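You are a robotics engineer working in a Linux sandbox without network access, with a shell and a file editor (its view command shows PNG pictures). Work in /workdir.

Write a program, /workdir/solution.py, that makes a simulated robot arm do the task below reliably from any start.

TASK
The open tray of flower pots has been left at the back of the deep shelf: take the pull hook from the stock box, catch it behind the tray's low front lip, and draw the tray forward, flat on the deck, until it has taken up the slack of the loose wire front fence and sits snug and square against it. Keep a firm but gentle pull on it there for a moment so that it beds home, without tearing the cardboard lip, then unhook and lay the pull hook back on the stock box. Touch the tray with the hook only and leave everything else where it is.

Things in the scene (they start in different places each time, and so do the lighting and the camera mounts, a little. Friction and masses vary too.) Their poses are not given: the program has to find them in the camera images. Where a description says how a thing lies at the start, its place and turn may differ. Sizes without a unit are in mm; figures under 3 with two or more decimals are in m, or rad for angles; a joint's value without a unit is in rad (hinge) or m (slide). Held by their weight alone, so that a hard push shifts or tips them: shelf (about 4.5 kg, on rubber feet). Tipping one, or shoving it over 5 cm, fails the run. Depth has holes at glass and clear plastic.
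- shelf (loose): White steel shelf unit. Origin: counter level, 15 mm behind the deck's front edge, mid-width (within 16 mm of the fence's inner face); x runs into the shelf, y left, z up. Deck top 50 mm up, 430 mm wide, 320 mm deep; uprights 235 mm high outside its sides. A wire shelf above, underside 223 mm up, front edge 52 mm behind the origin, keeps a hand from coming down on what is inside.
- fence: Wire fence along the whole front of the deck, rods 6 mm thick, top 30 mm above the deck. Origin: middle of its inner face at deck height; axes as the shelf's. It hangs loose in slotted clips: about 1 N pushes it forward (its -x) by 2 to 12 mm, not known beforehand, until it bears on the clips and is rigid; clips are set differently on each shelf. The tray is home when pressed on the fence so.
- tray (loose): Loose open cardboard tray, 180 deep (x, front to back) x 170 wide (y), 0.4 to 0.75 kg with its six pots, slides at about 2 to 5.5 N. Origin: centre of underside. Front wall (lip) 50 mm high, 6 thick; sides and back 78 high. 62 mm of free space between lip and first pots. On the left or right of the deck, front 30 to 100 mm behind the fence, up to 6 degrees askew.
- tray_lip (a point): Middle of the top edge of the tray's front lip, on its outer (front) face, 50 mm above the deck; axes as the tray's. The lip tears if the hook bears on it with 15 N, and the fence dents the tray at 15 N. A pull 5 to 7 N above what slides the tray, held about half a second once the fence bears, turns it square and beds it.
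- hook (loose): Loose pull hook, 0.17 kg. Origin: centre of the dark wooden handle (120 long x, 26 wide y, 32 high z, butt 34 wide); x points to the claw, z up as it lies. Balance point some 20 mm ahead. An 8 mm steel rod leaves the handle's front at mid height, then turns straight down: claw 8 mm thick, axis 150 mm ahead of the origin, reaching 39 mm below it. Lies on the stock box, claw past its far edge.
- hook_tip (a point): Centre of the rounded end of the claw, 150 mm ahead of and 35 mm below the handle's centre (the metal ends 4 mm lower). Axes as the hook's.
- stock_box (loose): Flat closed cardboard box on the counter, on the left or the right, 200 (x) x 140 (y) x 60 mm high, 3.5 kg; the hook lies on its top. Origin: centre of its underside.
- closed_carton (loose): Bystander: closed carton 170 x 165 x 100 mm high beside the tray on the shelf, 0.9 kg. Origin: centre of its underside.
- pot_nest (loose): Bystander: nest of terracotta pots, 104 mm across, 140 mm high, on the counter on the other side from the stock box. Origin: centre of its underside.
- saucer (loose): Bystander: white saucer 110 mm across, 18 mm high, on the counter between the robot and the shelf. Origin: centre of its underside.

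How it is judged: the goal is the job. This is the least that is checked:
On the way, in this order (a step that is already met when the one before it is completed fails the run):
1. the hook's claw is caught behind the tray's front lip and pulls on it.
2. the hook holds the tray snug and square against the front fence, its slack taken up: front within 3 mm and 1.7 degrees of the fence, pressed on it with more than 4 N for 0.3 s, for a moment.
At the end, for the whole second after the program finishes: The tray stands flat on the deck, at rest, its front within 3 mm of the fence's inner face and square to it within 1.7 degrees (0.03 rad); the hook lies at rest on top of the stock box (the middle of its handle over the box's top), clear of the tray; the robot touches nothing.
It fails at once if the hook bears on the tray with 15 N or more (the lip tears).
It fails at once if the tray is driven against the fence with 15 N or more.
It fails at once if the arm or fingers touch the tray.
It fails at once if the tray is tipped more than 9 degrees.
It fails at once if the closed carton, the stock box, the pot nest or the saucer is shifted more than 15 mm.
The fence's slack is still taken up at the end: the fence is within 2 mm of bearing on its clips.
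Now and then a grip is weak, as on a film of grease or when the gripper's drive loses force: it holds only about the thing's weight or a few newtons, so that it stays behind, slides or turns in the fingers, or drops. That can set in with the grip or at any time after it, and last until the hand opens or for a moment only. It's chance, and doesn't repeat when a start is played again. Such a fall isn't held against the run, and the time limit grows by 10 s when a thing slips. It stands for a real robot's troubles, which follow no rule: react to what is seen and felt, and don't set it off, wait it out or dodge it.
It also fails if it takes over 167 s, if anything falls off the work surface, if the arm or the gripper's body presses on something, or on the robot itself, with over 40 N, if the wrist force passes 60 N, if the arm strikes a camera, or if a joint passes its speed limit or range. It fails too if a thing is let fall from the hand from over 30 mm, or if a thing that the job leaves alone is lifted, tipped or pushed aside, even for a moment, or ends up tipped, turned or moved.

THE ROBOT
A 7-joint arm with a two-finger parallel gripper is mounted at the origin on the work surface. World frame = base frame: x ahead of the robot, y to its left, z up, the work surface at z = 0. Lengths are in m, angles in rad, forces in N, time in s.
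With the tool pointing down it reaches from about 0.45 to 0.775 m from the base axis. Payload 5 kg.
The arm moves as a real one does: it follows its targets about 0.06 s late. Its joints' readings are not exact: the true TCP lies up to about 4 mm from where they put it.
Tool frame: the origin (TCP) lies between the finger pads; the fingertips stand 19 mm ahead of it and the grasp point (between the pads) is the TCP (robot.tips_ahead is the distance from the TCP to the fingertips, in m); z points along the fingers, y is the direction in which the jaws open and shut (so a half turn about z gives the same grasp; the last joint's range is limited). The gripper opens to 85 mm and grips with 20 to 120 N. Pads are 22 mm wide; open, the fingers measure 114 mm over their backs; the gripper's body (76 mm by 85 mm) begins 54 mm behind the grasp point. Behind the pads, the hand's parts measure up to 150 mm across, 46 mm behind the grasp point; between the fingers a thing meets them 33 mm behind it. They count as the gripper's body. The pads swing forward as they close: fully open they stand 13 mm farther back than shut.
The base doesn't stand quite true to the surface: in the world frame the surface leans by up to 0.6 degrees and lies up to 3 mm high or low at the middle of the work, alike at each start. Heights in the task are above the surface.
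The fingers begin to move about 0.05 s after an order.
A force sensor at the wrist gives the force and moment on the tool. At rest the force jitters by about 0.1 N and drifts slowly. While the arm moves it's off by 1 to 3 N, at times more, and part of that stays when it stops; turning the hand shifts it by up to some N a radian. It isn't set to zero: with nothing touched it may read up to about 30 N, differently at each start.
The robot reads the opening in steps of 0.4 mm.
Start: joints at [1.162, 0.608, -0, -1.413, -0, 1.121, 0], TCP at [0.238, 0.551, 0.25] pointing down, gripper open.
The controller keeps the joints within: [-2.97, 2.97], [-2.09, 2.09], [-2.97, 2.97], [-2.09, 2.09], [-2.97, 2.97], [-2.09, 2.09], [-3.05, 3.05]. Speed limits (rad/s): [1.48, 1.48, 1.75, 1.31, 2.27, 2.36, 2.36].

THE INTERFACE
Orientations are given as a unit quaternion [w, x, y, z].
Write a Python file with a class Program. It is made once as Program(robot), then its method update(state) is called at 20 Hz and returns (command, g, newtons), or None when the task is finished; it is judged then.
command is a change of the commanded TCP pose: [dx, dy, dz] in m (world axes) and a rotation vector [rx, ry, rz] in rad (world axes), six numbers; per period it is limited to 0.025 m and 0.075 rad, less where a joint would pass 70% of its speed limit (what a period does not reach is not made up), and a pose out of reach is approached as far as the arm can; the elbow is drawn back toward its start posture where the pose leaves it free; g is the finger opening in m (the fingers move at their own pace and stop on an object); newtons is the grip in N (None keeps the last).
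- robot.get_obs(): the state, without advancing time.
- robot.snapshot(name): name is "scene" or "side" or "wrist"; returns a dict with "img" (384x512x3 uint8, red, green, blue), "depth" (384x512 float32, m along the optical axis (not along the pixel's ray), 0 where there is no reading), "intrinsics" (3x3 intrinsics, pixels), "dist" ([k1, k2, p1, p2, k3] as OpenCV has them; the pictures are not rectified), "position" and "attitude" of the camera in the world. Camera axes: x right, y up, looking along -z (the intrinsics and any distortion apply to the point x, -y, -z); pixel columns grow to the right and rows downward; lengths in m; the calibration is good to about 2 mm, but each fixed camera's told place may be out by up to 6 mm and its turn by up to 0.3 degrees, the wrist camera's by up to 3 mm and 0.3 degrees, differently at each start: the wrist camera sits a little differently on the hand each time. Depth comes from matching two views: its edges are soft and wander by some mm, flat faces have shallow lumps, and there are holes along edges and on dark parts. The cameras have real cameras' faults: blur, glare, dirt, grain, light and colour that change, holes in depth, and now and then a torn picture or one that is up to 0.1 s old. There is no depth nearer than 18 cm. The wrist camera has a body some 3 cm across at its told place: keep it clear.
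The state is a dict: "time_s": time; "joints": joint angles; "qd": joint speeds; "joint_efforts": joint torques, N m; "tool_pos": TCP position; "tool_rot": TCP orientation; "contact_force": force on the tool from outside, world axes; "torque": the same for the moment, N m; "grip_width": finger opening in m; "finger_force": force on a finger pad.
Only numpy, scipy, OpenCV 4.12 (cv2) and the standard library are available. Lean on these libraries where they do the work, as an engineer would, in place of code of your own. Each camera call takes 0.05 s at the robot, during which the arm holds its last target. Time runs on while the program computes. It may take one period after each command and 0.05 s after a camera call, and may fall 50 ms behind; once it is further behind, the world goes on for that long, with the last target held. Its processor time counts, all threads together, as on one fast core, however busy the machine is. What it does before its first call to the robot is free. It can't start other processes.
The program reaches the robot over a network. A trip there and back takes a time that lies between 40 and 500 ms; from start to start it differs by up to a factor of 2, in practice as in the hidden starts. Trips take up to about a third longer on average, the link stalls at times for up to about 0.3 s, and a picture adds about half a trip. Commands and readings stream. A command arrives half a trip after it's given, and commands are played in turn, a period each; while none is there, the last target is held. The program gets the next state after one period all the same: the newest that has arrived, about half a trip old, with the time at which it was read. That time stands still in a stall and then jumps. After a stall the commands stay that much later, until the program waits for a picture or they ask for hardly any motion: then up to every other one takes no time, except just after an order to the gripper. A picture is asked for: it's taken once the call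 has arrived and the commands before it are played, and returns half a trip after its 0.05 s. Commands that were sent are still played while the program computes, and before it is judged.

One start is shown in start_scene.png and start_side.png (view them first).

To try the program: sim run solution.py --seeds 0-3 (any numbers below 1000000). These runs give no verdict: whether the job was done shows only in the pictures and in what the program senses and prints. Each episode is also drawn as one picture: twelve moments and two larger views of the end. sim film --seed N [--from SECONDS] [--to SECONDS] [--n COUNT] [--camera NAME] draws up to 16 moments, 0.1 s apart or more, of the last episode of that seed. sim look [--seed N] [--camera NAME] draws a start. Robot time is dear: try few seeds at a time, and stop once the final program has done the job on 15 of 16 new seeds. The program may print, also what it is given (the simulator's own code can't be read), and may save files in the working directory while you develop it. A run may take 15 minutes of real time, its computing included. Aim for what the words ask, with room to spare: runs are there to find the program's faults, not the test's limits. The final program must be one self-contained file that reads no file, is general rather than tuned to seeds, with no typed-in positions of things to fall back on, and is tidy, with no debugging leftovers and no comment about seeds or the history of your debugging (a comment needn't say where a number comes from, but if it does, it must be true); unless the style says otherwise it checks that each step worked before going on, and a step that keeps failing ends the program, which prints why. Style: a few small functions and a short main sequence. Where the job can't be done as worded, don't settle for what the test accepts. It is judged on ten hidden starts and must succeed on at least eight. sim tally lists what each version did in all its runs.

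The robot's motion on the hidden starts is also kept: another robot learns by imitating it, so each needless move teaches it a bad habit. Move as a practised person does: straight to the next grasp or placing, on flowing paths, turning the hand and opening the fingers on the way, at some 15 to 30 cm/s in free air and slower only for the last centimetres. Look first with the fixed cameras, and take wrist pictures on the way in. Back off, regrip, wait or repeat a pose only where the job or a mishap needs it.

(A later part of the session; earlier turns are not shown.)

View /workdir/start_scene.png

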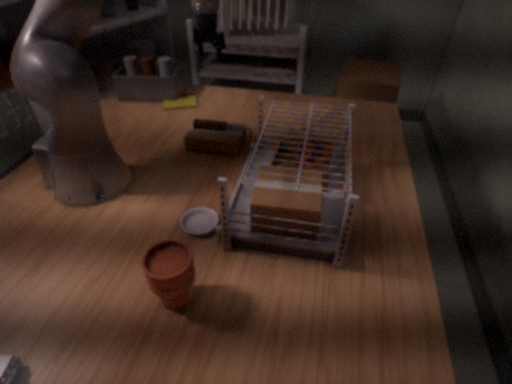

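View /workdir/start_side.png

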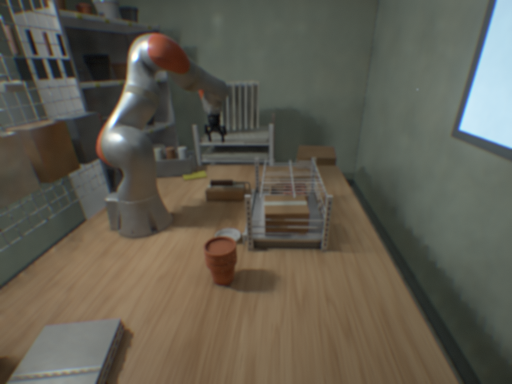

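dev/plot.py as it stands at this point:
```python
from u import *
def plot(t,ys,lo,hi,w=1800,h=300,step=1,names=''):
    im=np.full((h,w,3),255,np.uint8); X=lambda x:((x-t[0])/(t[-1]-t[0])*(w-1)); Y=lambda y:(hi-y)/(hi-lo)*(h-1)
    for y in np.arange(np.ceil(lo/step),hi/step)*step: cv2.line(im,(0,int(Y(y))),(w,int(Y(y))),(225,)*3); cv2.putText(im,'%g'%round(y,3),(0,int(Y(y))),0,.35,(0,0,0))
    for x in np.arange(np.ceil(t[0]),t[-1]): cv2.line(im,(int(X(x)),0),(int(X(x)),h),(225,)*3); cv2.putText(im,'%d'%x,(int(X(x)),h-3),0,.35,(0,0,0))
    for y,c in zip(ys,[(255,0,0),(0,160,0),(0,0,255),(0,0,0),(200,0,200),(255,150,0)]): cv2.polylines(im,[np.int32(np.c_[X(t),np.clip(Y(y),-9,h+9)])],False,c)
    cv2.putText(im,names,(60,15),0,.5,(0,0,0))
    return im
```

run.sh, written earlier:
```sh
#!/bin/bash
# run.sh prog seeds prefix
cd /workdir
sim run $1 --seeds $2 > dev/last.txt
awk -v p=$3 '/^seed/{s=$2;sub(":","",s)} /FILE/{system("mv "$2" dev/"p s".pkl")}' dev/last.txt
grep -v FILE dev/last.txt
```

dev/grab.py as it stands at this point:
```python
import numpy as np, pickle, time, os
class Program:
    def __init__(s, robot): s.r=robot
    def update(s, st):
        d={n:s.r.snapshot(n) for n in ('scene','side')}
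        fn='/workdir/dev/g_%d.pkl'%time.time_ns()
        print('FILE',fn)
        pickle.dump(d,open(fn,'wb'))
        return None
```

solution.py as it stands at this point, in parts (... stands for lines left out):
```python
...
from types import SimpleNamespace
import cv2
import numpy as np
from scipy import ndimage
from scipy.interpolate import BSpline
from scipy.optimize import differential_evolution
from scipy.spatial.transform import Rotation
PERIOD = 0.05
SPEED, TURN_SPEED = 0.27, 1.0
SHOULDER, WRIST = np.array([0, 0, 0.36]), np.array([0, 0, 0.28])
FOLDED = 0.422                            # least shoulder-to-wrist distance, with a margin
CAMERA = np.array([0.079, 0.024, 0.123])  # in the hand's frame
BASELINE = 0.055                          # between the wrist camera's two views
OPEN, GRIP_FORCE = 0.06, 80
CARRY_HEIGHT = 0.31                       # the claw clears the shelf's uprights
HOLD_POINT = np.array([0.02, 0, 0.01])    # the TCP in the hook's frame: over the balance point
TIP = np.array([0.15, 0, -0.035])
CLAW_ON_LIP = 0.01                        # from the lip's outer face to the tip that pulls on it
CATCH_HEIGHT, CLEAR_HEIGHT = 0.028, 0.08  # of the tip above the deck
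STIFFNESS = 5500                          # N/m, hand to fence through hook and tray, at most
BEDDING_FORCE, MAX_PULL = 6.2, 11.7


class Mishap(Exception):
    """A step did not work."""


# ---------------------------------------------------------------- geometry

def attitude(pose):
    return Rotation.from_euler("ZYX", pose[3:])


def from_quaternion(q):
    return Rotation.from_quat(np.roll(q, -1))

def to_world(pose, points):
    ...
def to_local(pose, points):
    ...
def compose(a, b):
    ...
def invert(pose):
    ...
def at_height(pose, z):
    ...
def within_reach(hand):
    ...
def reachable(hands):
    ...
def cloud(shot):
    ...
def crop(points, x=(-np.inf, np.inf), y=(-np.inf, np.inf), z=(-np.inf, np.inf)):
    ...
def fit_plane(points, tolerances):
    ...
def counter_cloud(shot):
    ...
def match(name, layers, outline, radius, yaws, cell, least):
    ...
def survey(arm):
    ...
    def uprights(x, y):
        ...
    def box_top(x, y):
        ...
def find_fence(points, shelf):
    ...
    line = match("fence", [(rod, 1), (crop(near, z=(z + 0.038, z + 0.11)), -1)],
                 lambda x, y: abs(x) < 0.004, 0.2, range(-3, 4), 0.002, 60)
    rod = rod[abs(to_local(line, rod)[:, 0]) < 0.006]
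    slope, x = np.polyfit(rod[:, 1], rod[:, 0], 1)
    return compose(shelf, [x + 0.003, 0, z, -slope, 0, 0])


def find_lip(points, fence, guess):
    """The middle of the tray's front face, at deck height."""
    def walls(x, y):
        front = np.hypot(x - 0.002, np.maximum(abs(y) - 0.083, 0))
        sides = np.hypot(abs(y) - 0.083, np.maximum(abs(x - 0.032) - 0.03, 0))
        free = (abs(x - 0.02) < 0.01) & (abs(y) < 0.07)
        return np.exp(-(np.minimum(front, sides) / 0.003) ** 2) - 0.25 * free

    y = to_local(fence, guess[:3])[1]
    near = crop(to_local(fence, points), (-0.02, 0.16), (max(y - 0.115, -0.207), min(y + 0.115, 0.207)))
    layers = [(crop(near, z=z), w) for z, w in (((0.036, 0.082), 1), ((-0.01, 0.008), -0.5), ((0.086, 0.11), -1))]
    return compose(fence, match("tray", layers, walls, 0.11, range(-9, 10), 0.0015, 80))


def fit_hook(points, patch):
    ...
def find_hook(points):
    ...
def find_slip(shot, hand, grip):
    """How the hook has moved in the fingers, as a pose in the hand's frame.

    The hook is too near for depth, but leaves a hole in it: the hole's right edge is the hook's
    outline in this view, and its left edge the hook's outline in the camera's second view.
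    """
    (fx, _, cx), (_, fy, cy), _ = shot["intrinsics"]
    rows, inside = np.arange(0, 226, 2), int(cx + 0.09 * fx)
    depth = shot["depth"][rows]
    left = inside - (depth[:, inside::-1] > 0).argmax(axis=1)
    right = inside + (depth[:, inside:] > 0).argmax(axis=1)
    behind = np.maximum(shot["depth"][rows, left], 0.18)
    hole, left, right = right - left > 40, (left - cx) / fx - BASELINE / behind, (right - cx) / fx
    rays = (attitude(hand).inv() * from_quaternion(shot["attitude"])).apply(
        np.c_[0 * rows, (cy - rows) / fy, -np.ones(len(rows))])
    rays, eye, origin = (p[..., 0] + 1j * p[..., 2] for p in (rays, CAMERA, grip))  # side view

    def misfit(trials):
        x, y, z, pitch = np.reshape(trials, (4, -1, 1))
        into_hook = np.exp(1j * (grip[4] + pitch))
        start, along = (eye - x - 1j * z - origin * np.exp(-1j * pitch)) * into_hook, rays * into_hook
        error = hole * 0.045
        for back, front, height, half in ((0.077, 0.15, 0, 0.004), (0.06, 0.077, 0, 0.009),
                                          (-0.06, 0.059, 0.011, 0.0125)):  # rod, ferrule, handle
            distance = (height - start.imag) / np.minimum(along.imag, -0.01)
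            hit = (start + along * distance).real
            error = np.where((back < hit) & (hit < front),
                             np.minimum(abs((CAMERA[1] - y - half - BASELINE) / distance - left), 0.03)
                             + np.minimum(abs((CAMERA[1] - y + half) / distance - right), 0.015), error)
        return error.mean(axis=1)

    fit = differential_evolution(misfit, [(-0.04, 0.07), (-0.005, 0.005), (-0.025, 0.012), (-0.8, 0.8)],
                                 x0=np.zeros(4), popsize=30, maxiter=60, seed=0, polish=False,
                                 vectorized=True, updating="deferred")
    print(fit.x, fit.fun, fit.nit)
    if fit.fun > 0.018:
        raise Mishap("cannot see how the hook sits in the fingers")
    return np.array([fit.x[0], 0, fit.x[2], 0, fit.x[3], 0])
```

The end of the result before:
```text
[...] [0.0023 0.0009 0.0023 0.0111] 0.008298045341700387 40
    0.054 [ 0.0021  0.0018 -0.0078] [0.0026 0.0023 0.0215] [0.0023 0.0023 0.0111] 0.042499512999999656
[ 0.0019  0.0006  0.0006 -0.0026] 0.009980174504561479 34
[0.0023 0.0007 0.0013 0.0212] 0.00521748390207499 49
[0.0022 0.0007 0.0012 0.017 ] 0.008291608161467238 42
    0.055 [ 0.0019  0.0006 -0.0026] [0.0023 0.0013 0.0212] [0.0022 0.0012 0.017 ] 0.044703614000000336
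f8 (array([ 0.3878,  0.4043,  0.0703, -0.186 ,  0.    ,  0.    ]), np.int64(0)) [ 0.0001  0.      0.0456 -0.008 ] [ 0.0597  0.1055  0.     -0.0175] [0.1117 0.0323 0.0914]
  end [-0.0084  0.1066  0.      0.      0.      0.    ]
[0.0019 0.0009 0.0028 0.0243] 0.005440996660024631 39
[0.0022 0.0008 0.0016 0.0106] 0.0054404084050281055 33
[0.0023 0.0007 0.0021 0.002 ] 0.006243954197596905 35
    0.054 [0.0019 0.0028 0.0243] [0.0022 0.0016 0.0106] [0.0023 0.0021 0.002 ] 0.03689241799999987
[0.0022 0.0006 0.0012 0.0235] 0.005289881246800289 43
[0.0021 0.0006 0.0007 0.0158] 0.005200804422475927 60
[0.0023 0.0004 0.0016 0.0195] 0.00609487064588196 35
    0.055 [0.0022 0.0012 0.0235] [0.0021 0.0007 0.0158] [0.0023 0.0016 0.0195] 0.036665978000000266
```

```bash
cd /workdir; python3 - <<'E'
s=open('solution.py').read()
s=s.replace("    print(fit.x, fit.fun, fit.nit)\n","").replace("(0.077, 0.15, 0, 0.004), (0.06, 0.077, 0, 0.009)","(0.079, 0.15, 0, 0.004), (0.06, 0.079, 0, 0.009)").replace("(-0.06, 0.059, 0.011","(-0.06, 0.06, 0.011")
s=s.replace('''    """A step did not work."""
''','''    """A step did not work."""


class Dropped(Exception):
    """The hook is no longer between the fingers."""
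''')
s=s.replace('''def find_lip(''','''def find_wire_edge(points, fence):
    """How far behind the fence the wire shelf begins."""
    wires = crop(to_local(fence, points), (0.025, 0.1), (-0.19, 0.19), (0.173, 0.188))
    if len(wires) < 100:
        raise Mishap("cannot see the wire shelf")
    return np.percentile(wires[:, 0], 5)


def find_lip(''')
s+='''

# ---------------------------------------------------------------- moving

class Arm:
    """Keeps the commanded pose and the grip, and turns paths into commands."""

    def __init__(self, robot):
        self.robot, self.state = robot, robot.get_obs()
        self.pose, self.opening, self.grip = self.measured(), OPEN, None

    def measured(self):
        hand = from_quaternion(self.state["tool_rot"]) * Rotation.from_euler("x", np.pi)
        return np.r_[self.state["tool_pos"], hand.as_euler("ZYX")]

    def look(self, camera):
        shot, self.state = self.robot.snapshot(camera), self.robot.get_obs()
        if np.linalg.norm(self.state["tool_pos"] - self.pose[:3]) > 0.002:
            self.pose = self.measured()  # the controller does not make up for a clipped command
        return shot

    def command(self, pose):
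        if self.grip is not None and self.state["grip_width"] < 0.004:
            raise Dropped("the hook slipped out of the fingers")
        turn = (attitude(pose) * attitude(self.pose).inv()).as_rotvec()
        change, self.pose = np.r_[pose[:3] - self.pose[:3], turn], pose
        return change, self.opening, GRIP_FORCE

    def move(self, *poses, leave=SPEED, arrive=SPEED):
        """Sweep past the poses to the last one, easing from and to the given speeds."""
        corners = np.array([self.pose, *poses])
        degree = min(2, len(poses))
        knots = np.pad(np.linspace(0, 1, len(corners) - degree + 1), degree, "edge")
        path = np.array([within_reach(p) for p in BSpline(knots, corners, degree)(np.linspace(0, 1, 80))])
        steps = np.diff(path, axis=0)
        lengths, turns = np.linalg.norm(steps[:, :3], axis=1), np.linalg.norm(steps[:, 3:], axis=1)
        gone = np.cumsum(lengths) - lengths / 2
        speeds = np.minimum(SPEED, np.minimum(leave + 5 * gone, arrive + 5 * (lengths.sum() - gone)))
        times = np.r_[0, np.cumsum(np.maximum(lengths / speeds, turns / TURN_SPEED))]
        ticks, window = np.arange(-3, times[-1] / PERIOD + 6) * PERIOD, np.hanning(11)
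        path = np.transpose([np.interp(ticks, times, column) for column in path.T])
        for pose in ndimage.convolve1d(path, window / window.sum(), axis=0, mode="nearest"):
            yield self.command(pose)

    def work_fingers(self, opening, done):
        self.opening, self.grip = opening, None
        for _ in range(60):
            yield self.command(self.pose)
            if done(self.state["grip_width"], self.state["finger_force"]):
                return


def persist(perceive):
    """Take a picture again when it cannot be read."""
    for _ in range(2):
        try:
            return perceive()
        except Mishap as mishap:
            print(f"Looking again: {mishap}")
    return perceive()


def hand_for_tip(arm, scene, tip, pitch):
    """The hand's pose that puts the hook's tip at a point given in the fence's frame."""
    hand = np.array([0, 0, 0, scene.fence[3], pitch, 0])
    hand[:3] = to_world(scene.fence, tip) - to_world(hand, to_world(arm.grip, TIP))
    return hand


def choose_pitch(arm, scene, tip, liked):
    """The reachable pitch nearest the liked one that keeps hand and camera off the wire shelf."""
    def merit(hand):
        camera, body = to_local(scene.fence, to_world(hand, [CAMERA, [0.038, 0, 0.09]]))
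        room = min(max(scene.wire_edge - camera[0], camera[2] - 0.181) - 0.02, scene.wire_edge - body[0])
        return min(room, 0.015) - 0.003 * abs(hand[4] - liked)

    pitches = np.arange(0.05, 0.7, 0.01) - arm.grip[4]
    return max(reachable(hand_for_tip(arm, scene, tip, pitch) for pitch in pitches), key=merit)[4]


def shelf_viewpoint(scene, pitch):
    """A pose between box and tray from which the tray is seen beside the hook, under the wires."""
    def viewpoint(aside):
        roll = -side * (np.arctan2(aside, 0.38) - np.arctan2(nearest, 0.38))
        camera = [-0.06, y + side * aside, 0.45, 0, pitch, roll]
        return compose(compose(scene.shelf, camera), np.r_[-CAMERA, 0, 0, 0])

    y, side = to_local(scene.shelf, scene.lip[:3])[1], np.sign(scene.rest[1])
    nearest = 0.18 if side > 0 else 0.15
    return reachable(map(viewpoint, np.arange(nearest, 0.5, 0.01)))[0]


# ---------------------------------------------------------------- the steps

def locate_hook(arm, scene):
    """Look down on where the hook should be, passing over the shelf's uprights if it is far."""
    view = np.r_[scene.hook[:2] + [0.02, 0], scene.hook[2] + 0.14, 0, -0.2, 0]
    far = arm.pose[1] * view[1] < 0
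    vias = [at_height(arm.pose + k * (view - arm.pose), 0.29) for k in (0.2, 0.9)] if far else []
    yield from arm.move(*vias, view, leave=0.1)
    scene.hook, scene.rolled = persist(lambda: find_hook(cloud(arm.look("wrist"))))


def take_hook(arm, scene):
    """Grip the handle with the hand leaning back, so that an upright hand dips the claw."""
    hand = reachable(compose(scene.hook, np.r_[HOLD_POINT, 0, pitch, 0])
                     for pitch in np.arange(-0.2, 1.0, 0.01))[0]
    yield from arm.move(at_height(hand, hand[2] + 0.09), at_height(hand, hand[2] + 0.03), hand, arrive=0.03)
    yield from arm.work_fingers(0, lambda width, force: width < 0.004 or force > 20)
    arm.grip = compose(invert(hand), scene.hook)


def inspect(arm, scene):
    """Measure the shelf, the tray and the grip in one picture; True if the grip has held."""
    shot = arm.look("wrist")
    slip = find_slip(shot, arm.pose, arm.grip)
    held = np.linalg.norm(slip[:3]) < 0.004 and abs(slip[4]) < 0.06
    print("slip", slip)
    if not held:
        print("The hook has moved in the fingers")
        arm.grip = compose(slip, arm.grip)
    points = cloud(shot)
    if scene.fence is None:
        fence = find_fence(points, scene.shelf)
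        scene.wire_edge, scene.fence = find_wire_edge(points, fence), fence
    scene.lip = find_lip(points, scene.fence, scene.lip)
    return held


def catch_lip(arm, scene):
    """Reach in over the lip and lower the claw behind it. Returns the hand's pose along the pull."""
    x, y, _ = to_local(scene.fence, scene.lip[:3]) + [CLAW_ON_LIP + 0.012, 0, 0]
    last = choose_pitch(arm, scene, [-0.008, y, CATCH_HEIGHT], 0.15 - arm.grip[4])
    first = choose_pitch(arm, scene, [x, y, CATCH_HEIGHT], last)

    def track(tip_x, height=CATCH_HEIGHT):
        pitch = np.interp(tip_x, [0.02, max(x - 0.012, 0.03)], [last, first])
        return hand_for_tip(arm, scene, [tip_x, y, height], pitch)

    yield from arm.move(track(-0.005, 0.22), track(-0.005, CLEAR_HEIGHT + 0.01),
                        track(x, CLEAR_HEIGHT), track(x, 0.045), track(x), arrive=0.02)
    return track


def pull_home(arm, scene, track):
    """Draw the tray to the fence and bed it; True if the bedding pull was felt and held.

    Readings come late, so near the fence the command leads the last position read by no more
    than would stretch hook and tray to the wanted force.
    """
    def tip_of(hand):
        return to_local(scene.fence, to_world(hand, to_world(arm.grip, TIP)))[0]

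    touch = to_local(scene.fence, scene.lip[:3])[0] + CLAW_ON_LIP
    x, free, sliding, slack_at = tip_of(arm.pose), [], [], np.inf
    for tick in range(500):
        tip, now = tip_of(arm.measured()), arm.state["time_s"]
        force = attitude(scene.fence).inv().apply(arm.state["contact_force"])[0]
        if tip > touch + 0.004 or not free:
            free, sliding = free[-14:] + [force], []
        elif CLAW_ON_LIP < tip < touch - 0.004:
            sliding.append(force)
        pull = force - np.median(free)
        slide = np.median(sliding) - np.median(free) if len(sliding) > 5 else 3.5
        wanted = min(max(slide, 2) + BEDDING_FORCE, MAX_PULL)
        if pull < wanted - 1:
            slack_at = now
        if now - slack_at > 0.5:
            print(f"The tray slid at {slide:.1f} N and was held at {pull:.1f} N")
            return True
        if tip < -0.008:
            break
        goal = tip - (wanted - pull) / STIFFNESS
        if pull < wanted - 2:
            goal = min(goal, CLAW_ON_LIP + 0.002)
        speed = min(0.004 * (tick + 1), 0.07, 0.015 + 3 * max(x - CLAW_ON_LIP, 0))
        x += np.clip(goal - x, -speed * PERIOD, speed * PERIOD)
        yield arm.command(within_reach(track(x)))
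    print("The fence was not felt")
    return False


def draw_tray(arm, scene):
    """Carry the hook to the shelf, pull, unhook and check the result on the way back."""
    yield from arm.move(at_height(arm.pose, 0.22), at_height(arm.pose, CARRY_HEIGHT),
                        shelf_viewpoint(scene, -0.42), leave=0.06)
    if not persist(lambda: inspect(arm, scene)):
        return
    print("lip", compose(invert(scene.fence), scene.lip), scene.wire_edge)
    track = yield from catch_lip(arm, scene)
    bedded = yield from pull_home(arm, scene, track)
    x = to_local(scene.fence, to_world(arm.pose, to_world(arm.grip, TIP)))[0] + 0.009
    yield from arm.move(track(x), track(x, 0.09), track(0, 0.14), track(0, 0.25),
                        shelf_viewpoint(scene, -0.25), leave=0.012)
    persist(lambda: inspect(arm, scene))
    gap, _, _, skew, _, _ = compose(invert(scene.fence), scene.lip)
    print(f"The tray's front is {-1000 * gap:.1f} mm past where the fence hung, {np.degrees(skew):.0f} degrees askew")
    scene.home = bedded and gap < 0.003 and abs(skew) < 0.04


def lay_back(arm, scene):
    """Let the hook go just above its place on the stock box."""
    hand = compose(scene.rest + [0, 0, 0.003, 0, 0, 0], invert(arm.grip))
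    yield from arm.move(at_height(hand, CARRY_HEIGHT), at_height(hand, 0.22), hand, arrive=0.015)
    yield from arm.work_fingers(OPEN, lambda width, force: width > 0.036)
    scene.hook = scene.rest


def job(arm):
    shelf, box, lip = persist(lambda: survey(arm))
    scene = SimpleNamespace(shelf=shelf, lip=lip, fence=None, home=False,
                            hook=box + [-0.025, 0, 0.076, 0, 0, 0])
    yield from locate_hook(arm, scene)
    scene.rest = scene.hook
    for _ in range(5):
        try:
            yield from take_hook(arm, scene)
            if not scene.home:
                yield from draw_tray(arm, scene)
            yield from lay_back(arm, scene)
        except Dropped as mishap:
            print(mishap)
            arm.opening, arm.grip, scene.hook = OPEN, None, at_height(arm.measured(), 0.15)
        yield from locate_hook(arm, scene)
        if scene.home and np.linalg.norm(scene.hook[:3] - scene.rest[:3]) < 0.03:
            print("Done: the tray is home and the hook is back on the stock box")
            return
    raise Mishap("five tries were not enough")


class Program:
    def __init__(self, robot):
        self.arm = Arm(robot)
        self.steps = job(self.arm)

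    def update(self, state):
        self.arm.state = state
        try:
            return next(self.steps, None)
        except Mishap as mishap:
            print(f"Giving up: {mishap}")
            return None
'''
open('solution.py','w').write(s)
E
cat > dev/wrap.txt <<'E'

import pickle, time, traceback
np.set_printoptions(precision=4,suppress=True,linewidth=200)
_P=Program
class _R:
    def __init__(s,r,D): s.r=r; s.D=D
    def get_obs(s): return s.r.get_obs()
    def snapshot(s,n):
        x=s.r.snapshot(n); a=s.D['arm']; s.D['shots'].append(dict(x,name=n,t=s.r.get_obs()['time_s'],pose=a.pose,grip=a.grip,err=s.r.get_obs()['tool_pos']-a.pose[:3])); return x
class Program:
    def __init__(s,r):
        s.D=dict(shots=[],log=[]); s.p=_P(_R(r,s.D)); s.D['arm']=s.p.arm
    def tamper(s,c,st,step): return c
    def update(s,st):
        try: c=s.p.update(st)
        except Exception: print(traceback.format_exc()); c=None
        g=s.p.steps; names=[]
        while g is not None: names.append(g.__name__); g=g.gi_yieldfrom
        s.D['log'].append(dict(st,cmd=s.p.arm.pose,step=names,holding=s.p.arm.grip is not None))
        if c is None or st['time_s']>160:
            del s.D['arm']; fn='/workdir/dev/g_%d.pkl'%time.time_ns(); print('FILE',fn); pickle.dump(s.D,open(fn,'wb')); return None
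        return s.tamper(c,st,names)
E
cat > dev/go.sh <<'E'
#!/bin/bash
cd /workdir; cat solution.py dev/wrap.txt $3 > dev/logged.py; dev/run.sh dev/logged.py $1 ${2:-r} | sed 's/(forces smoothed.*limit)//'
E
chmod +x dev/go.sh; dev/go.sh 0-5
```

```text
seed 0: ran (161.88 s, 1.32 s of it while the program computed)
  peaks : {'wrist_N': 14.91, 'joint_speed': 0.47}
  printed:
    slip [0.001  0.     0.0023 0.     0.0269 0.    ]
    lip [ 0.0644 -0.1073  0.      0.0524  0.      0.    ] 0.04276705296705905
    The fence was not felt
    slip [0.0009 0.     0.0021 0.     0.0232 0.    ]
    The tray's front is 7.0 mm past where the fence hung, 0 degrees askew
    slip [0.001  0.     0.0022 0.     0.0249 0.    ]
    lip [-0.0068 -0.1071  0.      0.      0.      0.    ] 0.04276705296705905
    The fence was not felt
    slip [0.0007 0.     0.002  0.     0.022  0.    ]
    The tray's front is 8.4 mm past where the fence hung, 0 degrees askew
    slip [0.001  0.     0.0023 0.     0.0262 0.    ]
    lip [-0.0071 -0.1064  0.      0.      0.      0.    ] 0.04276705296705905
    The fence was not felt
    slip [0.0008 0.     0.0018 0.     0.0199 0.    ]
    The tray's front is 8.3 mm past where the fence hung, 0 degrees askew
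    slip [0.001  0.     0.0024 0.     0.0253 0.    ]
    lip [-0.008  -0.1073  0.      0.      0.      0.    ] 0.04276705296705905
seed 1: ran (161.89 s, 1.18 s of it while the program computed)
  peaks : {'wrist_N': 11.6, 'joint_speed': 0.52}
  printed:
    the hook slipped out of the fingers
    slip [ 0.0028  0.      0.0014  0.     -0.0036  0.    ]
    lip [ 0.0293 -0.1079  0.     -0.0175  0.      0.    ] 0.041578862299032335
    The fence was not felt
    slip [ 0.0006  0.      0.0022  0.     -0.0006  0.    ]
    The tray's front is 7.2 mm past where the fence hung, 0 degrees askew
    slip [ 0.0022  0.      0.0018  0.     -0.0031  0.    ]
    lip [-0.0053 -0.108   0.      0.      0.      0.    ] 0.041578862299032335
    The fence was not felt
    slip [ 0.0004  0.      0.0022  0.     -0.0008  0.    ]
    The tray's front is 5.9 mm past where the fence hung, 0 degrees askew
    slip [ 0.0021  0.      0.0024  0.     -0.0041  0.    ]
    lip [-0.0066 -0.107   0.      0.      0.      0.    ] 0.041578862299032335
    The fence was not felt
    slip [0.0005 0.     0.0021 0.     0.0002 0.    ]
    The tray's front is 6.0 mm past where the fence hung, 0 degrees askew
    slip [0.0022 0.     0.0022 0.     0.0004 0.    ]
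    lip [-0.0054 -0.108   0.      0.      0.      0.    ] 0.041578862299032335
seed 2: ran (161.87 s, 1.23 s of it while the program computed)
  peaks : {'wrist_N': 13.02, 'joint_speed': 0.65}
  printed:
    slip [0.0009 0.     0.002  0.     0.0234 0.    ]
    lip [ 0.0585 -0.1049  0.     -0.0873  0.      0.    ] 0.05113330871172289
    The fence was not felt
    slip [0.001  0.     0.0021 0.     0.0295 0.    ]
    The tray's front is 2.9 mm past where the fence hung, 0 degrees askew
    slip [0.0002 0.     0.002  0.     0.0227 0.    ]
    lip [-0.0037 -0.1064  0.      0.      0.      0.    ] 0.05113330871172289
    The fence was not felt
    slip [0.0001 0.     0.0016 0.     0.0185 0.    ]
    The tray's front is 4.5 mm past where the fence hung, 0 degrees askew
    slip [0.0009 0.     0.0019 0.     0.0203 0.    ]
    lip [-0.004  -0.1051  0.      0.      0.      0.    ] 0.05113330871172289
    The fence was not felt
    slip [0.001  0.     0.0021 0.     0.0287 0.    ]
    The tray's front is 4.5 mm past where the fence hung, 0 degrees askew
    slip [0.0008 0.     0.0015 0.     0.0183 0.    ]
    lip [-0.0039 -0.1048  0.      0.      0.      0.    ] 0.05113330871172289
seed 3: stopped at 9.82 s: the force at the wrist passed 60 N (9.82 s, 0.16 s of it while the program computed)
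  peaks : {'wrist_N': 105.52, 'joint_speed': 0.47}
seed 4: ran (162.01 s, 1.27 s of it while the program computed)
  peaks : {'wrist_N': 13.79, 'joint_speed': 0.56}
  printed:
    slip [0.0006 0.     0.002  0.     0.0166 0.    ]
    lip [ 0.0864 -0.106   0.     -0.0524  0.      0.    ] 0.04813752256529814
    The fence was not felt
    slip [0.001  0.     0.0022 0.     0.0231 0.    ]
    The tray's front is 6.8 mm past where the fence hung, 0 degrees askew
    slip [0.001  0.     0.0022 0.     0.0231 0.    ]
    lip [-0.0056 -0.1064  0.      0.      0.      0.    ] 0.04813752256529814
    The fence was not felt
    slip [0.001  0.     0.0022 0.     0.0231 0.    ]
    The tray's front is 6.5 mm past where the fence hung, 0 degrees askew
    slip [0.0009 0.     0.0021 0.     0.0215 0.    ]
    lip [-0.0054 -0.106   0.      0.      0.      0.    ] 0.04813752256529814
    The fence was not felt
    slip [0.0009 0.     0.0021 0.     0.022  0.    ]
    The tray's front is 6.9 mm past where the fence hung, 0 degrees askew
    slip [0.0007 0.     0.002  0.     0.0177 0.    ]
    lip [-0.0062 -0.1055  0.      0.      0.      0.    ] 0.04813752256529814
seed 5: ran (161.97 s, 1.18 s of it while the program computed)
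  peaks : {'wrist_N': 20.16, 'joint_speed': 0.68}
  printed:
    slip [0.0008 0.     0.0016 0.     0.0184 0.    ]
    lip [ 0.0485  0.1136  0.     -0.0873  0.      0.    ] 0.04795688494581071
    The fence was not felt
    slip [0.0009 0.     0.0018 0.     0.0209 0.    ]
    The tray's front is 9.1 mm past where the fence hung, 0 degrees askew
    slip [0.0016 0.     0.002  0.     0.0205 0.    ]
    lip [-0.0084  0.1145  0.      0.      0.      0.    ] 0.04795688494581071
    The fence was not felt
    slip [0.0015 0.     0.0016 0.     0.0169 0.    ]
    The tray's front is 9.3 mm past where the fence hung, 0 degrees askew
    slip [0.0004 0.     0.0016 0.     0.0121 0.    ]
    lip [-0.0086  0.1142  0.      0.      0.      0.    ] 0.04795688494581071
    The fence was not felt
    slip [0.0005 0.     0.0016 0.     0.0125 0.    ]
    The tray's front is 9.1 mm past where the fence hung, 0 degrees askew
    the hook slipped out of the fingers
    slip [0.0015 0.     0.0016 0.     0.0173 0.    ]
    lip [-0.0083  0.1153  0.      0.      0.      0.    ] 0.04795688494581071
seed 0 drawn, picture: /workdir/pics/film_30_0.png
seed 1 drawn, picture: /workdir/pics/film_30_1.png
seed 2 drawn, picture: /workdir/pics/film_30_2.png
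seed 3 drawn, picture: /workdir/pics/film_30_3.png
seed 4 drawn, picture: /workdir/pics/film_30_4.png
seed 5 drawn, picture: /workdir/pics/film_30_5.png
6 run
```

```bash
cd /workdir/dev; cat > pl.py <<'E'
import sys
from plot import *
ims=[]
for a in sys.argv[1:]:
    f,t0,t1=a.split(':'); d=pickle.load(open(f+'.pkl','rb')); log=[s for s in d['log'] if float(t0)<=s['time_s']<=float(t1)]
    A=lambda k:np.array([s[k] for s in log]); t=A('time_s')
    k=[i for i,s in enumerate(log) if 'pull_home' in s['step']]; k=k[0] if k else 0
    F=A('contact_force');P=A('tool_pos');F=F-np.median(F[k:k+12],0)
    ims+=[plot(t,[*F.T,(P[:,0]-P[k,0])*-100,A('finger_force')/10,A('grip_width')*100],-5,14,h=380,names=a)]
save('a.png',np.vstack(ims))
E
python3 pl.py r0:0:45 r1:0:30 r5:120:162; sim film --seed 3 --from 6 --to 9.9 --n 6 --camera wrist;  sim film --seed 3 --from 8 --to 9.9 --n 4 --camera scene
```

View /workdir/dev/a.png

View /workdir/pics/film_30_3.png

```text
picture: /workdir/dev/pics/part_0_3.png
picture: /workdir/dev/pics/part_1_3.png
```

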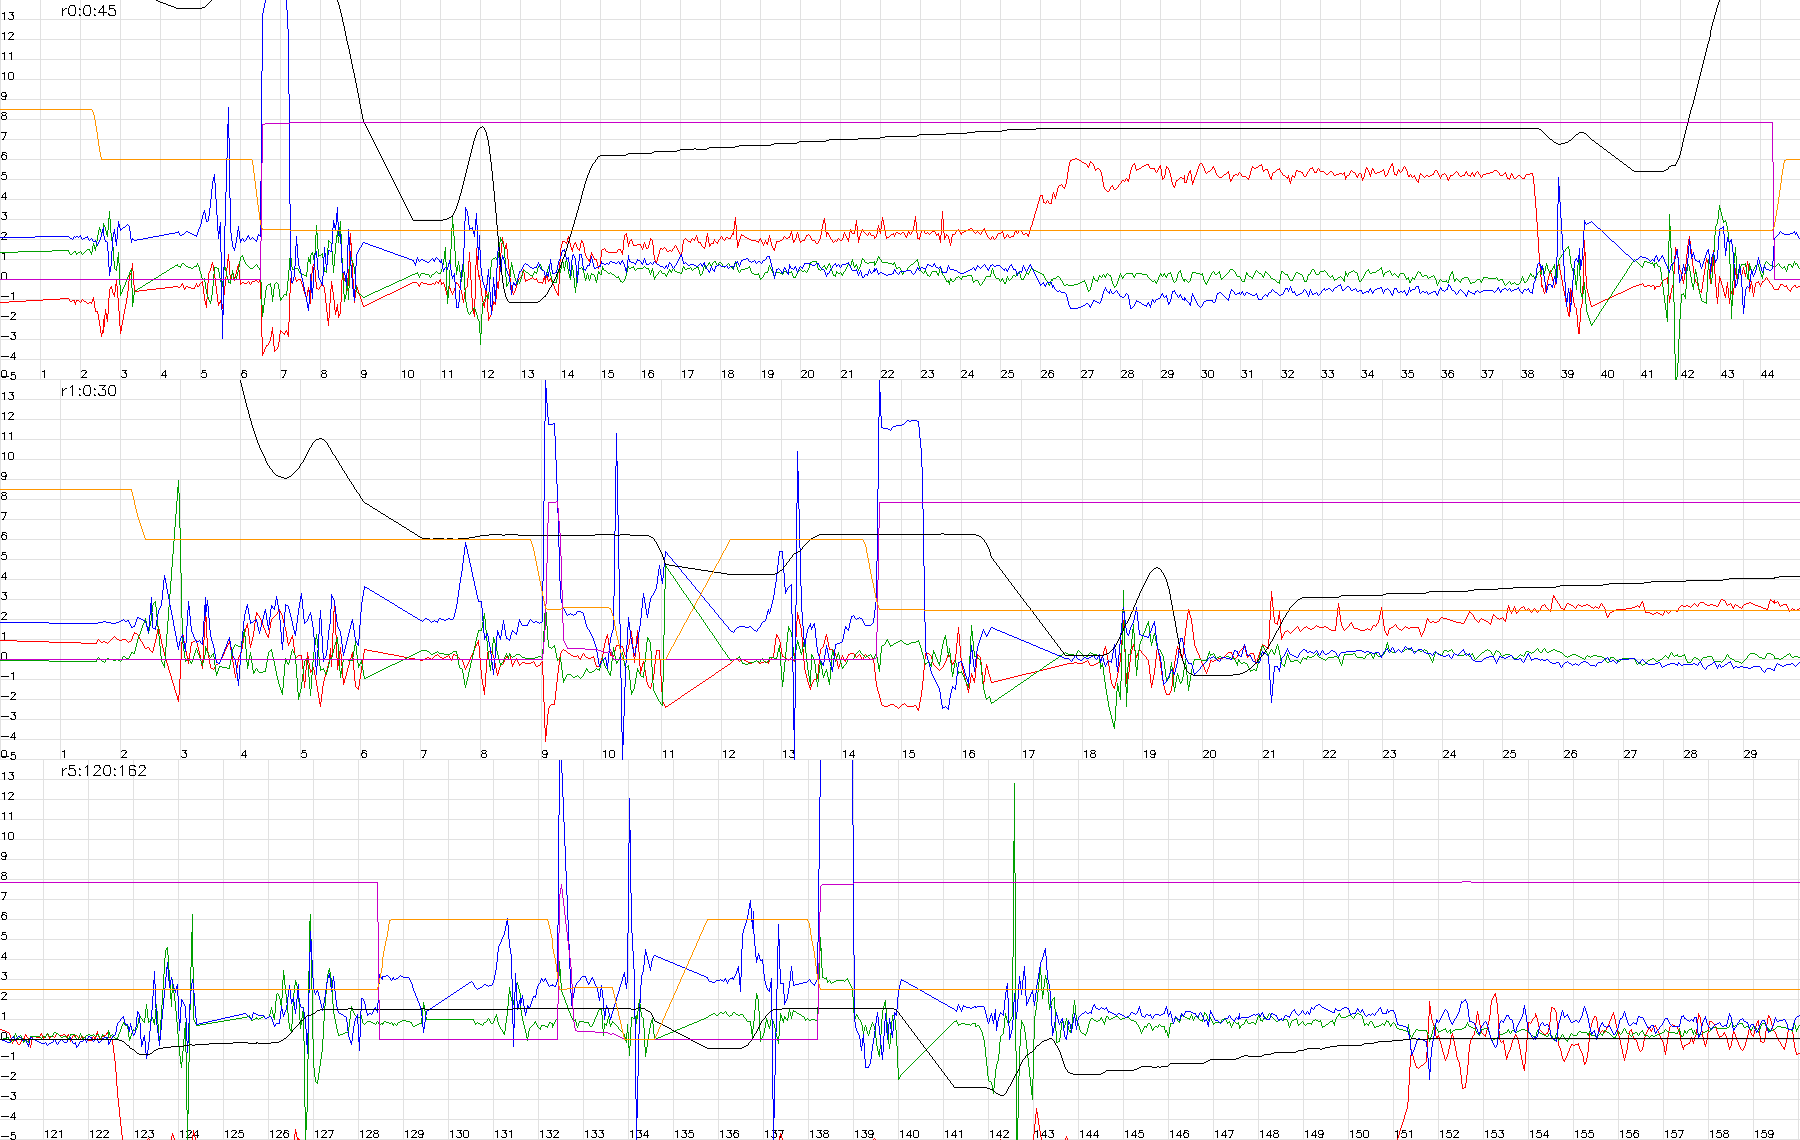

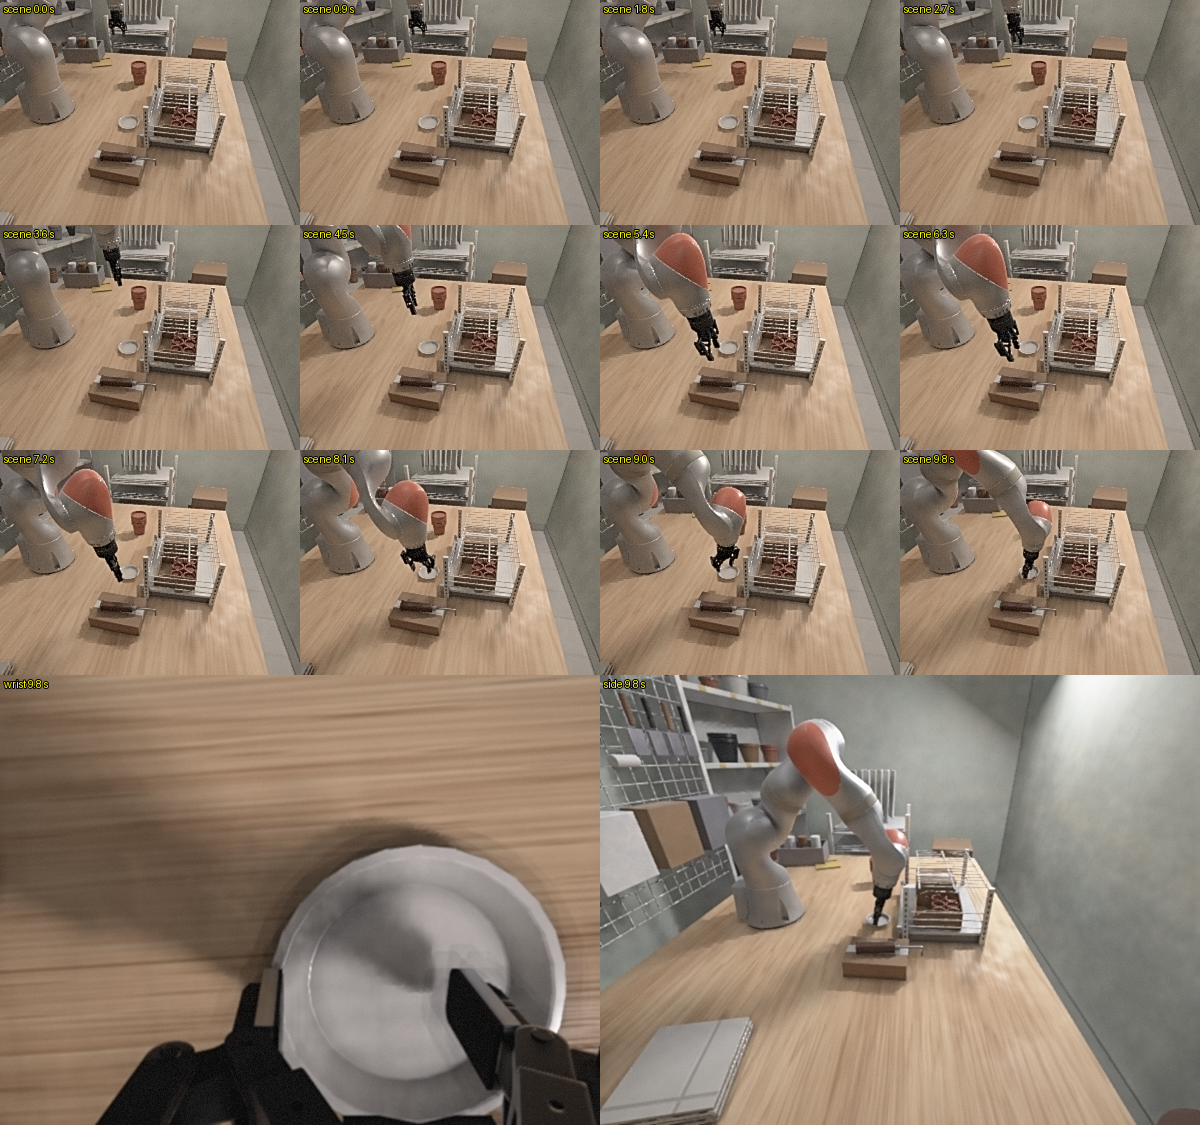

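```bash
cd /workdir/dev; python3 -c "
import sys,pickle; sys.path.insert(0,'..')
from solution import *
np.set_printoptions(precision=2,suppress=True,linewidth=200)
for f in (0,1,2,4,5):
    d=pickle.load(open(f'r{f}.pkl','rb')); print(f,[s['err']*1000 for s in d['shots'][:7]])
    L=[s for s in d['log'] if 'pull_home' in s['step']][:500]
    for s in L[100::95]:
        m=Arm.measured(SimpleNamespace(state=s)); print('  ',round(s['time_s'],2),(m-s['cmd'])*1000,s['joints'],s['cmd'],s['contact_force']-L[10]['contact_force'])
    print([ (round(s['time_s'],2),round(s['finger_force'],1)) for s in d['log'] if s['holding'] and s['finger_force']<70])
d=pickle.load(open('r0.pkl','rb'))
print([round(s['time_s'],2) for s in d['log'][:200]]); print([s['t'] for s in d['shots'][:7]])
"
```

```text
0 [array([ 0.  , -0.03, -0.02]), array([-0.  , -0.02, -0.01]), array([-0.02, -0.02, -0.03]), array([-0.08, -0.02, -0.1 ]), array([-0.08, -0.03, -0.09]), array([-0.03, -0.06, -0.04]), array([-0.07, -0.04, -0.1 ])]
   17.61 [ 1.2  -0.11  0.01  0.05 -0.37 -0.05] [-0.13  0.48 -0.1  -2.    0.09  0.61 -0.21] [ 0.44 -0.1   0.14 -0.09 -0.05  0.  ] [1.51 0.89 0.42]
   22.32 [ 1.06 -0.09  0.02  0.15 -0.45 -0.08] [-0.18  0.47 -0.05 -2.02  0.05  0.6  -0.18] [ 0.44 -0.1   0.14 -0.09 -0.05  0.  ] [ 2.27  0.91 -0.12]
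   26.92 [ 0.3  -0.04  0.1   0.17 -1.38 -0.16] [-0.2   0.47 -0.03 -2.03  0.03  0.59 -0.16] [ 0.43 -0.1   0.14 -0.09 -0.05  0.  ] [ 6.02 -0.07 -1.86]
   31.82 [ 0.46 -0.09  0.08  0.11 -1.15 -0.17] [-0.21  0.47 -0.01 -2.03  0.02  0.59 -0.15] [ 0.43 -0.1   0.14 -0.09 -0.05  0.  ] [ 5.26  0.25 -0.92]
   36.61 [ 0.47 -0.06  0.1   0.14 -1.21 -0.15] [-0.22  0.47 -0.   -2.03  0.01  0.59 -0.15] [ 0.43 -0.1   0.14 -0.09 -0.05  0.  ] [ 5.18  0.28 -1.14]
[(90.31, 68.4), (132.0, 68.4)]
1 [array([ 0.01, -0.02, -0.02]), array([ 0.02, -0.  ,  0.01]), array([ 0.  ,  0.02, -0.  ]), array([0.  , 0.01, 0.01]), array([-0.06,  0.05, -0.08]), array([-0.03,  0.07, -0.08]), array([-0.02,  0.01,  0.  ])]
   24.8 [ 1.17  0.09  0.02 -0.02 -0.29 -0.09] [-0.38  0.51  0.05 -1.94 -0.    0.64 -0.41] [ 0.45 -0.15  0.14  0.08 -0.05  0.  ] [1.78 0.38 0.18]
   29.5 [ 0.97  0.03  0.02 -0.01 -0.48 -0.17] [-0.37  0.5   0.03 -1.96  0.01  0.64 -0.43] [ 0.44 -0.15  0.14  0.08 -0.05  0.  ] [ 2.86  0.18 -0.52]
   34.29 [ 0.37 -0.01  0.11  0.14 -1.25 -0.4 ] [-0.37  0.5   0.02 -1.97  0.02  0.63 -0.44] [ 0.44 -0.15  0.14  0.08 -0.05  0.  ] [ 5.82  0.73 -1.28]
   38.92 [ 0.41  0.    0.09  0.18 -1.12 -0.35] [-0.36  0.5   0.02 -1.97  0.02  0.63 -0.44] [ 0.44 -0.15  0.14  0.08 -0.05  0.  ] [ 5.68  0.63 -1.17]
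   43.77 [ 0.44 -0.01  0.11  0.14 -1.18 -0.38] [-0.36  0.5   0.02 -1.97  0.02  0.63 -0.44] [ 0.44 -0.15  0.14  0.08 -0.05  0.  ] [ 5.45  0.77 -0.96]
[(9.32, 60.0), (9.38, 10.1), (9.43, 5.6), (9.48, 5.2), (9.53, 5.2), (9.58, 5.2), (9.61, 5.2), (9.66, 5.2), (9.71, 5.2), (9.76, 5.1), (9.81, 5.1), (9.87, 5.0), (9.92, 4.8), (9.97, 4.5), (10.02, 4.0), (10.07, 3.5), (10.07, 3.5), (10.1, 3.4), (10.15, 4.8), (10.2, 0.0), (10.25, 0.0), (95.59, 68.4)]
2 [array([ 0.04,  0.  , -0.01]), array([ 0.01, -0.  ,  0.02]), array([ 0.01, -0.01, -0.02]), array([ 0.01, -0.02, -0.04]), array([-0.03, -0.01, -0.05]), array([0.03, 0.02, 0.01]), array([-0.02, -0.02, -0.05])]
   17.04 [ 0.9  -0.13  0.07  0.09 -0.79 -0.29] [-0.34  0.47 -0.17 -2.01  0.15  0.64 -0.53] [ 0.39 -0.2   0.14 -0.08 -0.03  0.  ] [ 3.77 -0.3  -0.15]
   21.77 [ 0.79 -0.16  0.1   0.04 -1.07 -0.41] [-0.41  0.46 -0.09 -2.02  0.09  0.63 -0.48] [ 0.39 -0.2   0.14 -0.08 -0.03  0.  ] [ 4.26 -0.42 -0.64]
   26.51 [ 0.51 -0.15  0.11  0.02 -1.34 -0.46] [-0.45  0.46 -0.04 -2.03  0.05  0.63 -0.45] [ 0.39 -0.2   0.14 -0.08 -0.03  0.  ] [ 5.68 -0.71 -0.89]
   31.28 [ 0.49 -0.12  0.09  0.1  -1.26 -0.42] [-0.47  0.46 -0.02 -2.03  0.04  0.63 -0.44] [ 0.39 -0.2   0.14 -0.08 -0.03  0.  ] [ 5.82 -0.64 -1.05]
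   36.02 [ 0.49 -0.15  0.12  0.08 -1.34 -0.47] [-0.48  0.46 -0.01 -2.03  0.03  0.63 -0.43] [ 0.39 -0.2   0.14 -0.08 -0.03  0.  ] [ 5.8  -0.3  -0.93]
[(5.95, 69.0)]
4 [array([ 0.02, -0.01,  0.02]), array([ 0.02, -0.04, -0.02]), array([ 0.  , -0.04, -0.02]), array([-0.07, -0.02, -0.08]), array([-0.05, -0.02, -0.07]), array([0.02, 0.04, 0.01]), array([-0.08, -0.02, -0.1 ])]
   17.56 [ 0.99 -0.12  0.03 -0.02 -0.54 -0.15] [-0.34  0.56 -0.04 -1.86  0.06  0.67 -0.34] [ 0.47 -0.18  0.13 -0.07 -0.05  0.  ] [ 2.84 -0.29 -0.57]
   22.23 [ 0.96 -0.15  0.03 -0.13 -0.56 -0.16] [-0.37  0.55 -0.01 -1.88  0.03  0.66 -0.32] [ 0.46 -0.18  0.13 -0.07 -0.05  0.  ] [ 3.03 -0.24 -0.44]
   27.06 [ 0.75 -0.13  0.05 -0.08 -0.85 -0.23] [-0.38  0.55  0.   -1.89  0.02  0.65 -0.31] [ 0.46 -0.18  0.13 -0.07 -0.05  0.  ] [ 4.1  -0.37 -1.38]
   31.77 [ 0.36 -0.08  0.07  0.06 -1.23 -0.3 ] [-0.38  0.54  0.01 -1.9   0.02  0.65 -0.31] [ 0.46 -0.17  0.13 -0.07 -0.05  0.  ] [ 6.1  -0.58 -2.56]
   36.54 [ 0.39 -0.09  0.08  0.01 -1.23 -0.31] [-0.38  0.54  0.01 -1.9   0.02  0.65 -0.31] [ 0.46 -0.17  0.13 -0.07 -0.05  0.  ] [ 5.9  -0.76 -2.76]
[]
5 [array([0.05, 0.  , 0.02]), array([-0.01,  0.02,  0.  ]), array([ 0.01, -0.01,  0.01]), array([-0.04,  0.01, -0.05]), array([-0.04,  0.01, -0.05]), array([ 0.01, -0.01, -0.01]), array([-0.03,  0.01, -0.06])]
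   19.31 [ 0.99 -0.04  0.02 -0.2  -0.33  0.12] [ 0.4   0.5   0.03 -1.97 -0.06  0.63  0.52] [ 0.42  0.18  0.14 -0.04 -0.05  0.  ] [ 2.62 -0.39 -0.23]
   24.03 [ 1.11 -0.05  0.01 -0.13 -0.31  0.1 ] [ 0.43  0.49  0.   -1.99 -0.04  0.62  0.51] [ 0.42  0.18  0.14 -0.04 -0.05  0.  ] [ 1.99 -0.44 -0.59]
   28.8 [ 0.49  0.    0.04 -0.25 -0.85  0.29] [ 0.44  0.48 -0.01 -2.01 -0.03  0.61  0.51] [ 0.41  0.18  0.14 -0.04 -0.05  0.  ] [ 5.17 -0.62 -1.34]
   33.48 [ 0.35  0.07  0.08 -0.16 -0.99  0.38] [ 0.45  0.48 -0.01 -2.01 -0.03  0.61  0.5 ] [ 0.41  0.18  0.14 -0.04 -0.05  0.  ] [ 5.91 -0.66 -1.22]
   38.3 [ 0.39  0.01  0.07 -0.31 -0.95  0.36] [ 0.45  0.48 -0.02 -2.01 -0.03  0.61  0.5 ] [ 0.41  0.18  0.14 -0.04 -0.05  0.  ] [ 5.7  -0.82 -1.35]
[(132.74, 33.9), (132.78, 10.0), (132.78, 10.0), (132.82, 4.6), (132.87, 3.8), (132.92, 3.7), (132.97, 3.7), (133.05, 3.7), (133.1, 3.7), (133.15, 3.7), (133.2, 3.7), (133.3, 3.6), (133.35, 3.6), (133.4, 3.5), (133.45, 3.4), (133.47, 3.3), (133.5, 3.2), (133.55, 2.8), (133.6, 2.4), (133.64, 2.9), (133.64, 2.9), (133.64, 2.9), (133.64, 2.9)]
[0.0, 1.72, 1.77, 1.82, 1.87, 1.88, 1.92, 1.97, 2.02, 2.07, 2.18, 2.23, 2.28, 2.33, 2.38, 2.42, 2.48, 2.52, 2.58, 2.58, 2.59, 2.64, 2.69, 2.74, 2.79, 2.82, 2.86, 2.91, 2.96, 3.01, 3.19, 3.24, 3.28, 3.32, 3.37, 4.42, 4.46, 4.46, 4.51, 4.56, 4.61, 4.66, 4.81, 4.86, 4.91, 4.93, 4.93, 4.96, 5.01, 5.06, 5.11, 5.16, 5.2, 5.25, 5.3, 5.35, 5.47, 5.52, 5.57, 5.62, 5.71, 5.76, 5.81, 5.86, 5.92, 5.97, 6.02, 6.07, 6.11, 6.11, 6.11, 6.15, 6.2, 6.25, 6.3, 6.42, 6.47, 6.52, 6.57, 6.65, 6.7, 6.75, 6.8, 6.81, 6.86, 6.91, 6.96, 7.01, 7.11, 7.16, 7.21, 7.26, 7.28, 7.28, 7.3, 7.35, 7.4, 7.45, 7.5, 7.65, 7.7, 7.75, 7.75, 7.76, 7.81, 7.86, 7.91, 7.96, 8.06, 8.11, 8.16, 8.21, 8.28, 8.32, 8.38, 8.43, 8.47, 8.52, 8.57, 8.62, 8.67, 8.69, 8.69, 8.71, 8.76, 8.81, 8.86, 8.91, 9.09, 10.34, 10.39, 10.44, 10.49, 10.54, 10.71, 10.76, 10.81, 10.85, 10.9, 10.95, 11.0, 11.04, 11.04, 11.08, 11.13, 11.18, 11.23, 11.32, 11.37, 11.42, 11.47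, 11.53, 11.58, 11.63, 11.68, 11.73, 11.82, 11.87, 11.92, 11.97, 11.98, 12.0, 12.05, 12.1, 12.15, 12.2, 12.28, 12.33, 12.38, 12.43, 12.46, 12.51, 12.56, 12.61, 12.66, 12.74, 12.79, 12.84, 12.89, 12.93, 12.93, 12.93, 12.98, 13.03, 13.08, 13.13, 13.32, 13.37, 13.41, 13.46, 13.51, 13.56, 13.61, 13.62, 13.67, 13.72, 13.77, 13.82, 13.92, 13.97]
[0.6083, 1.525, 4.325, 10.2583, 40.6667, 46.3333, 52.0333]
```

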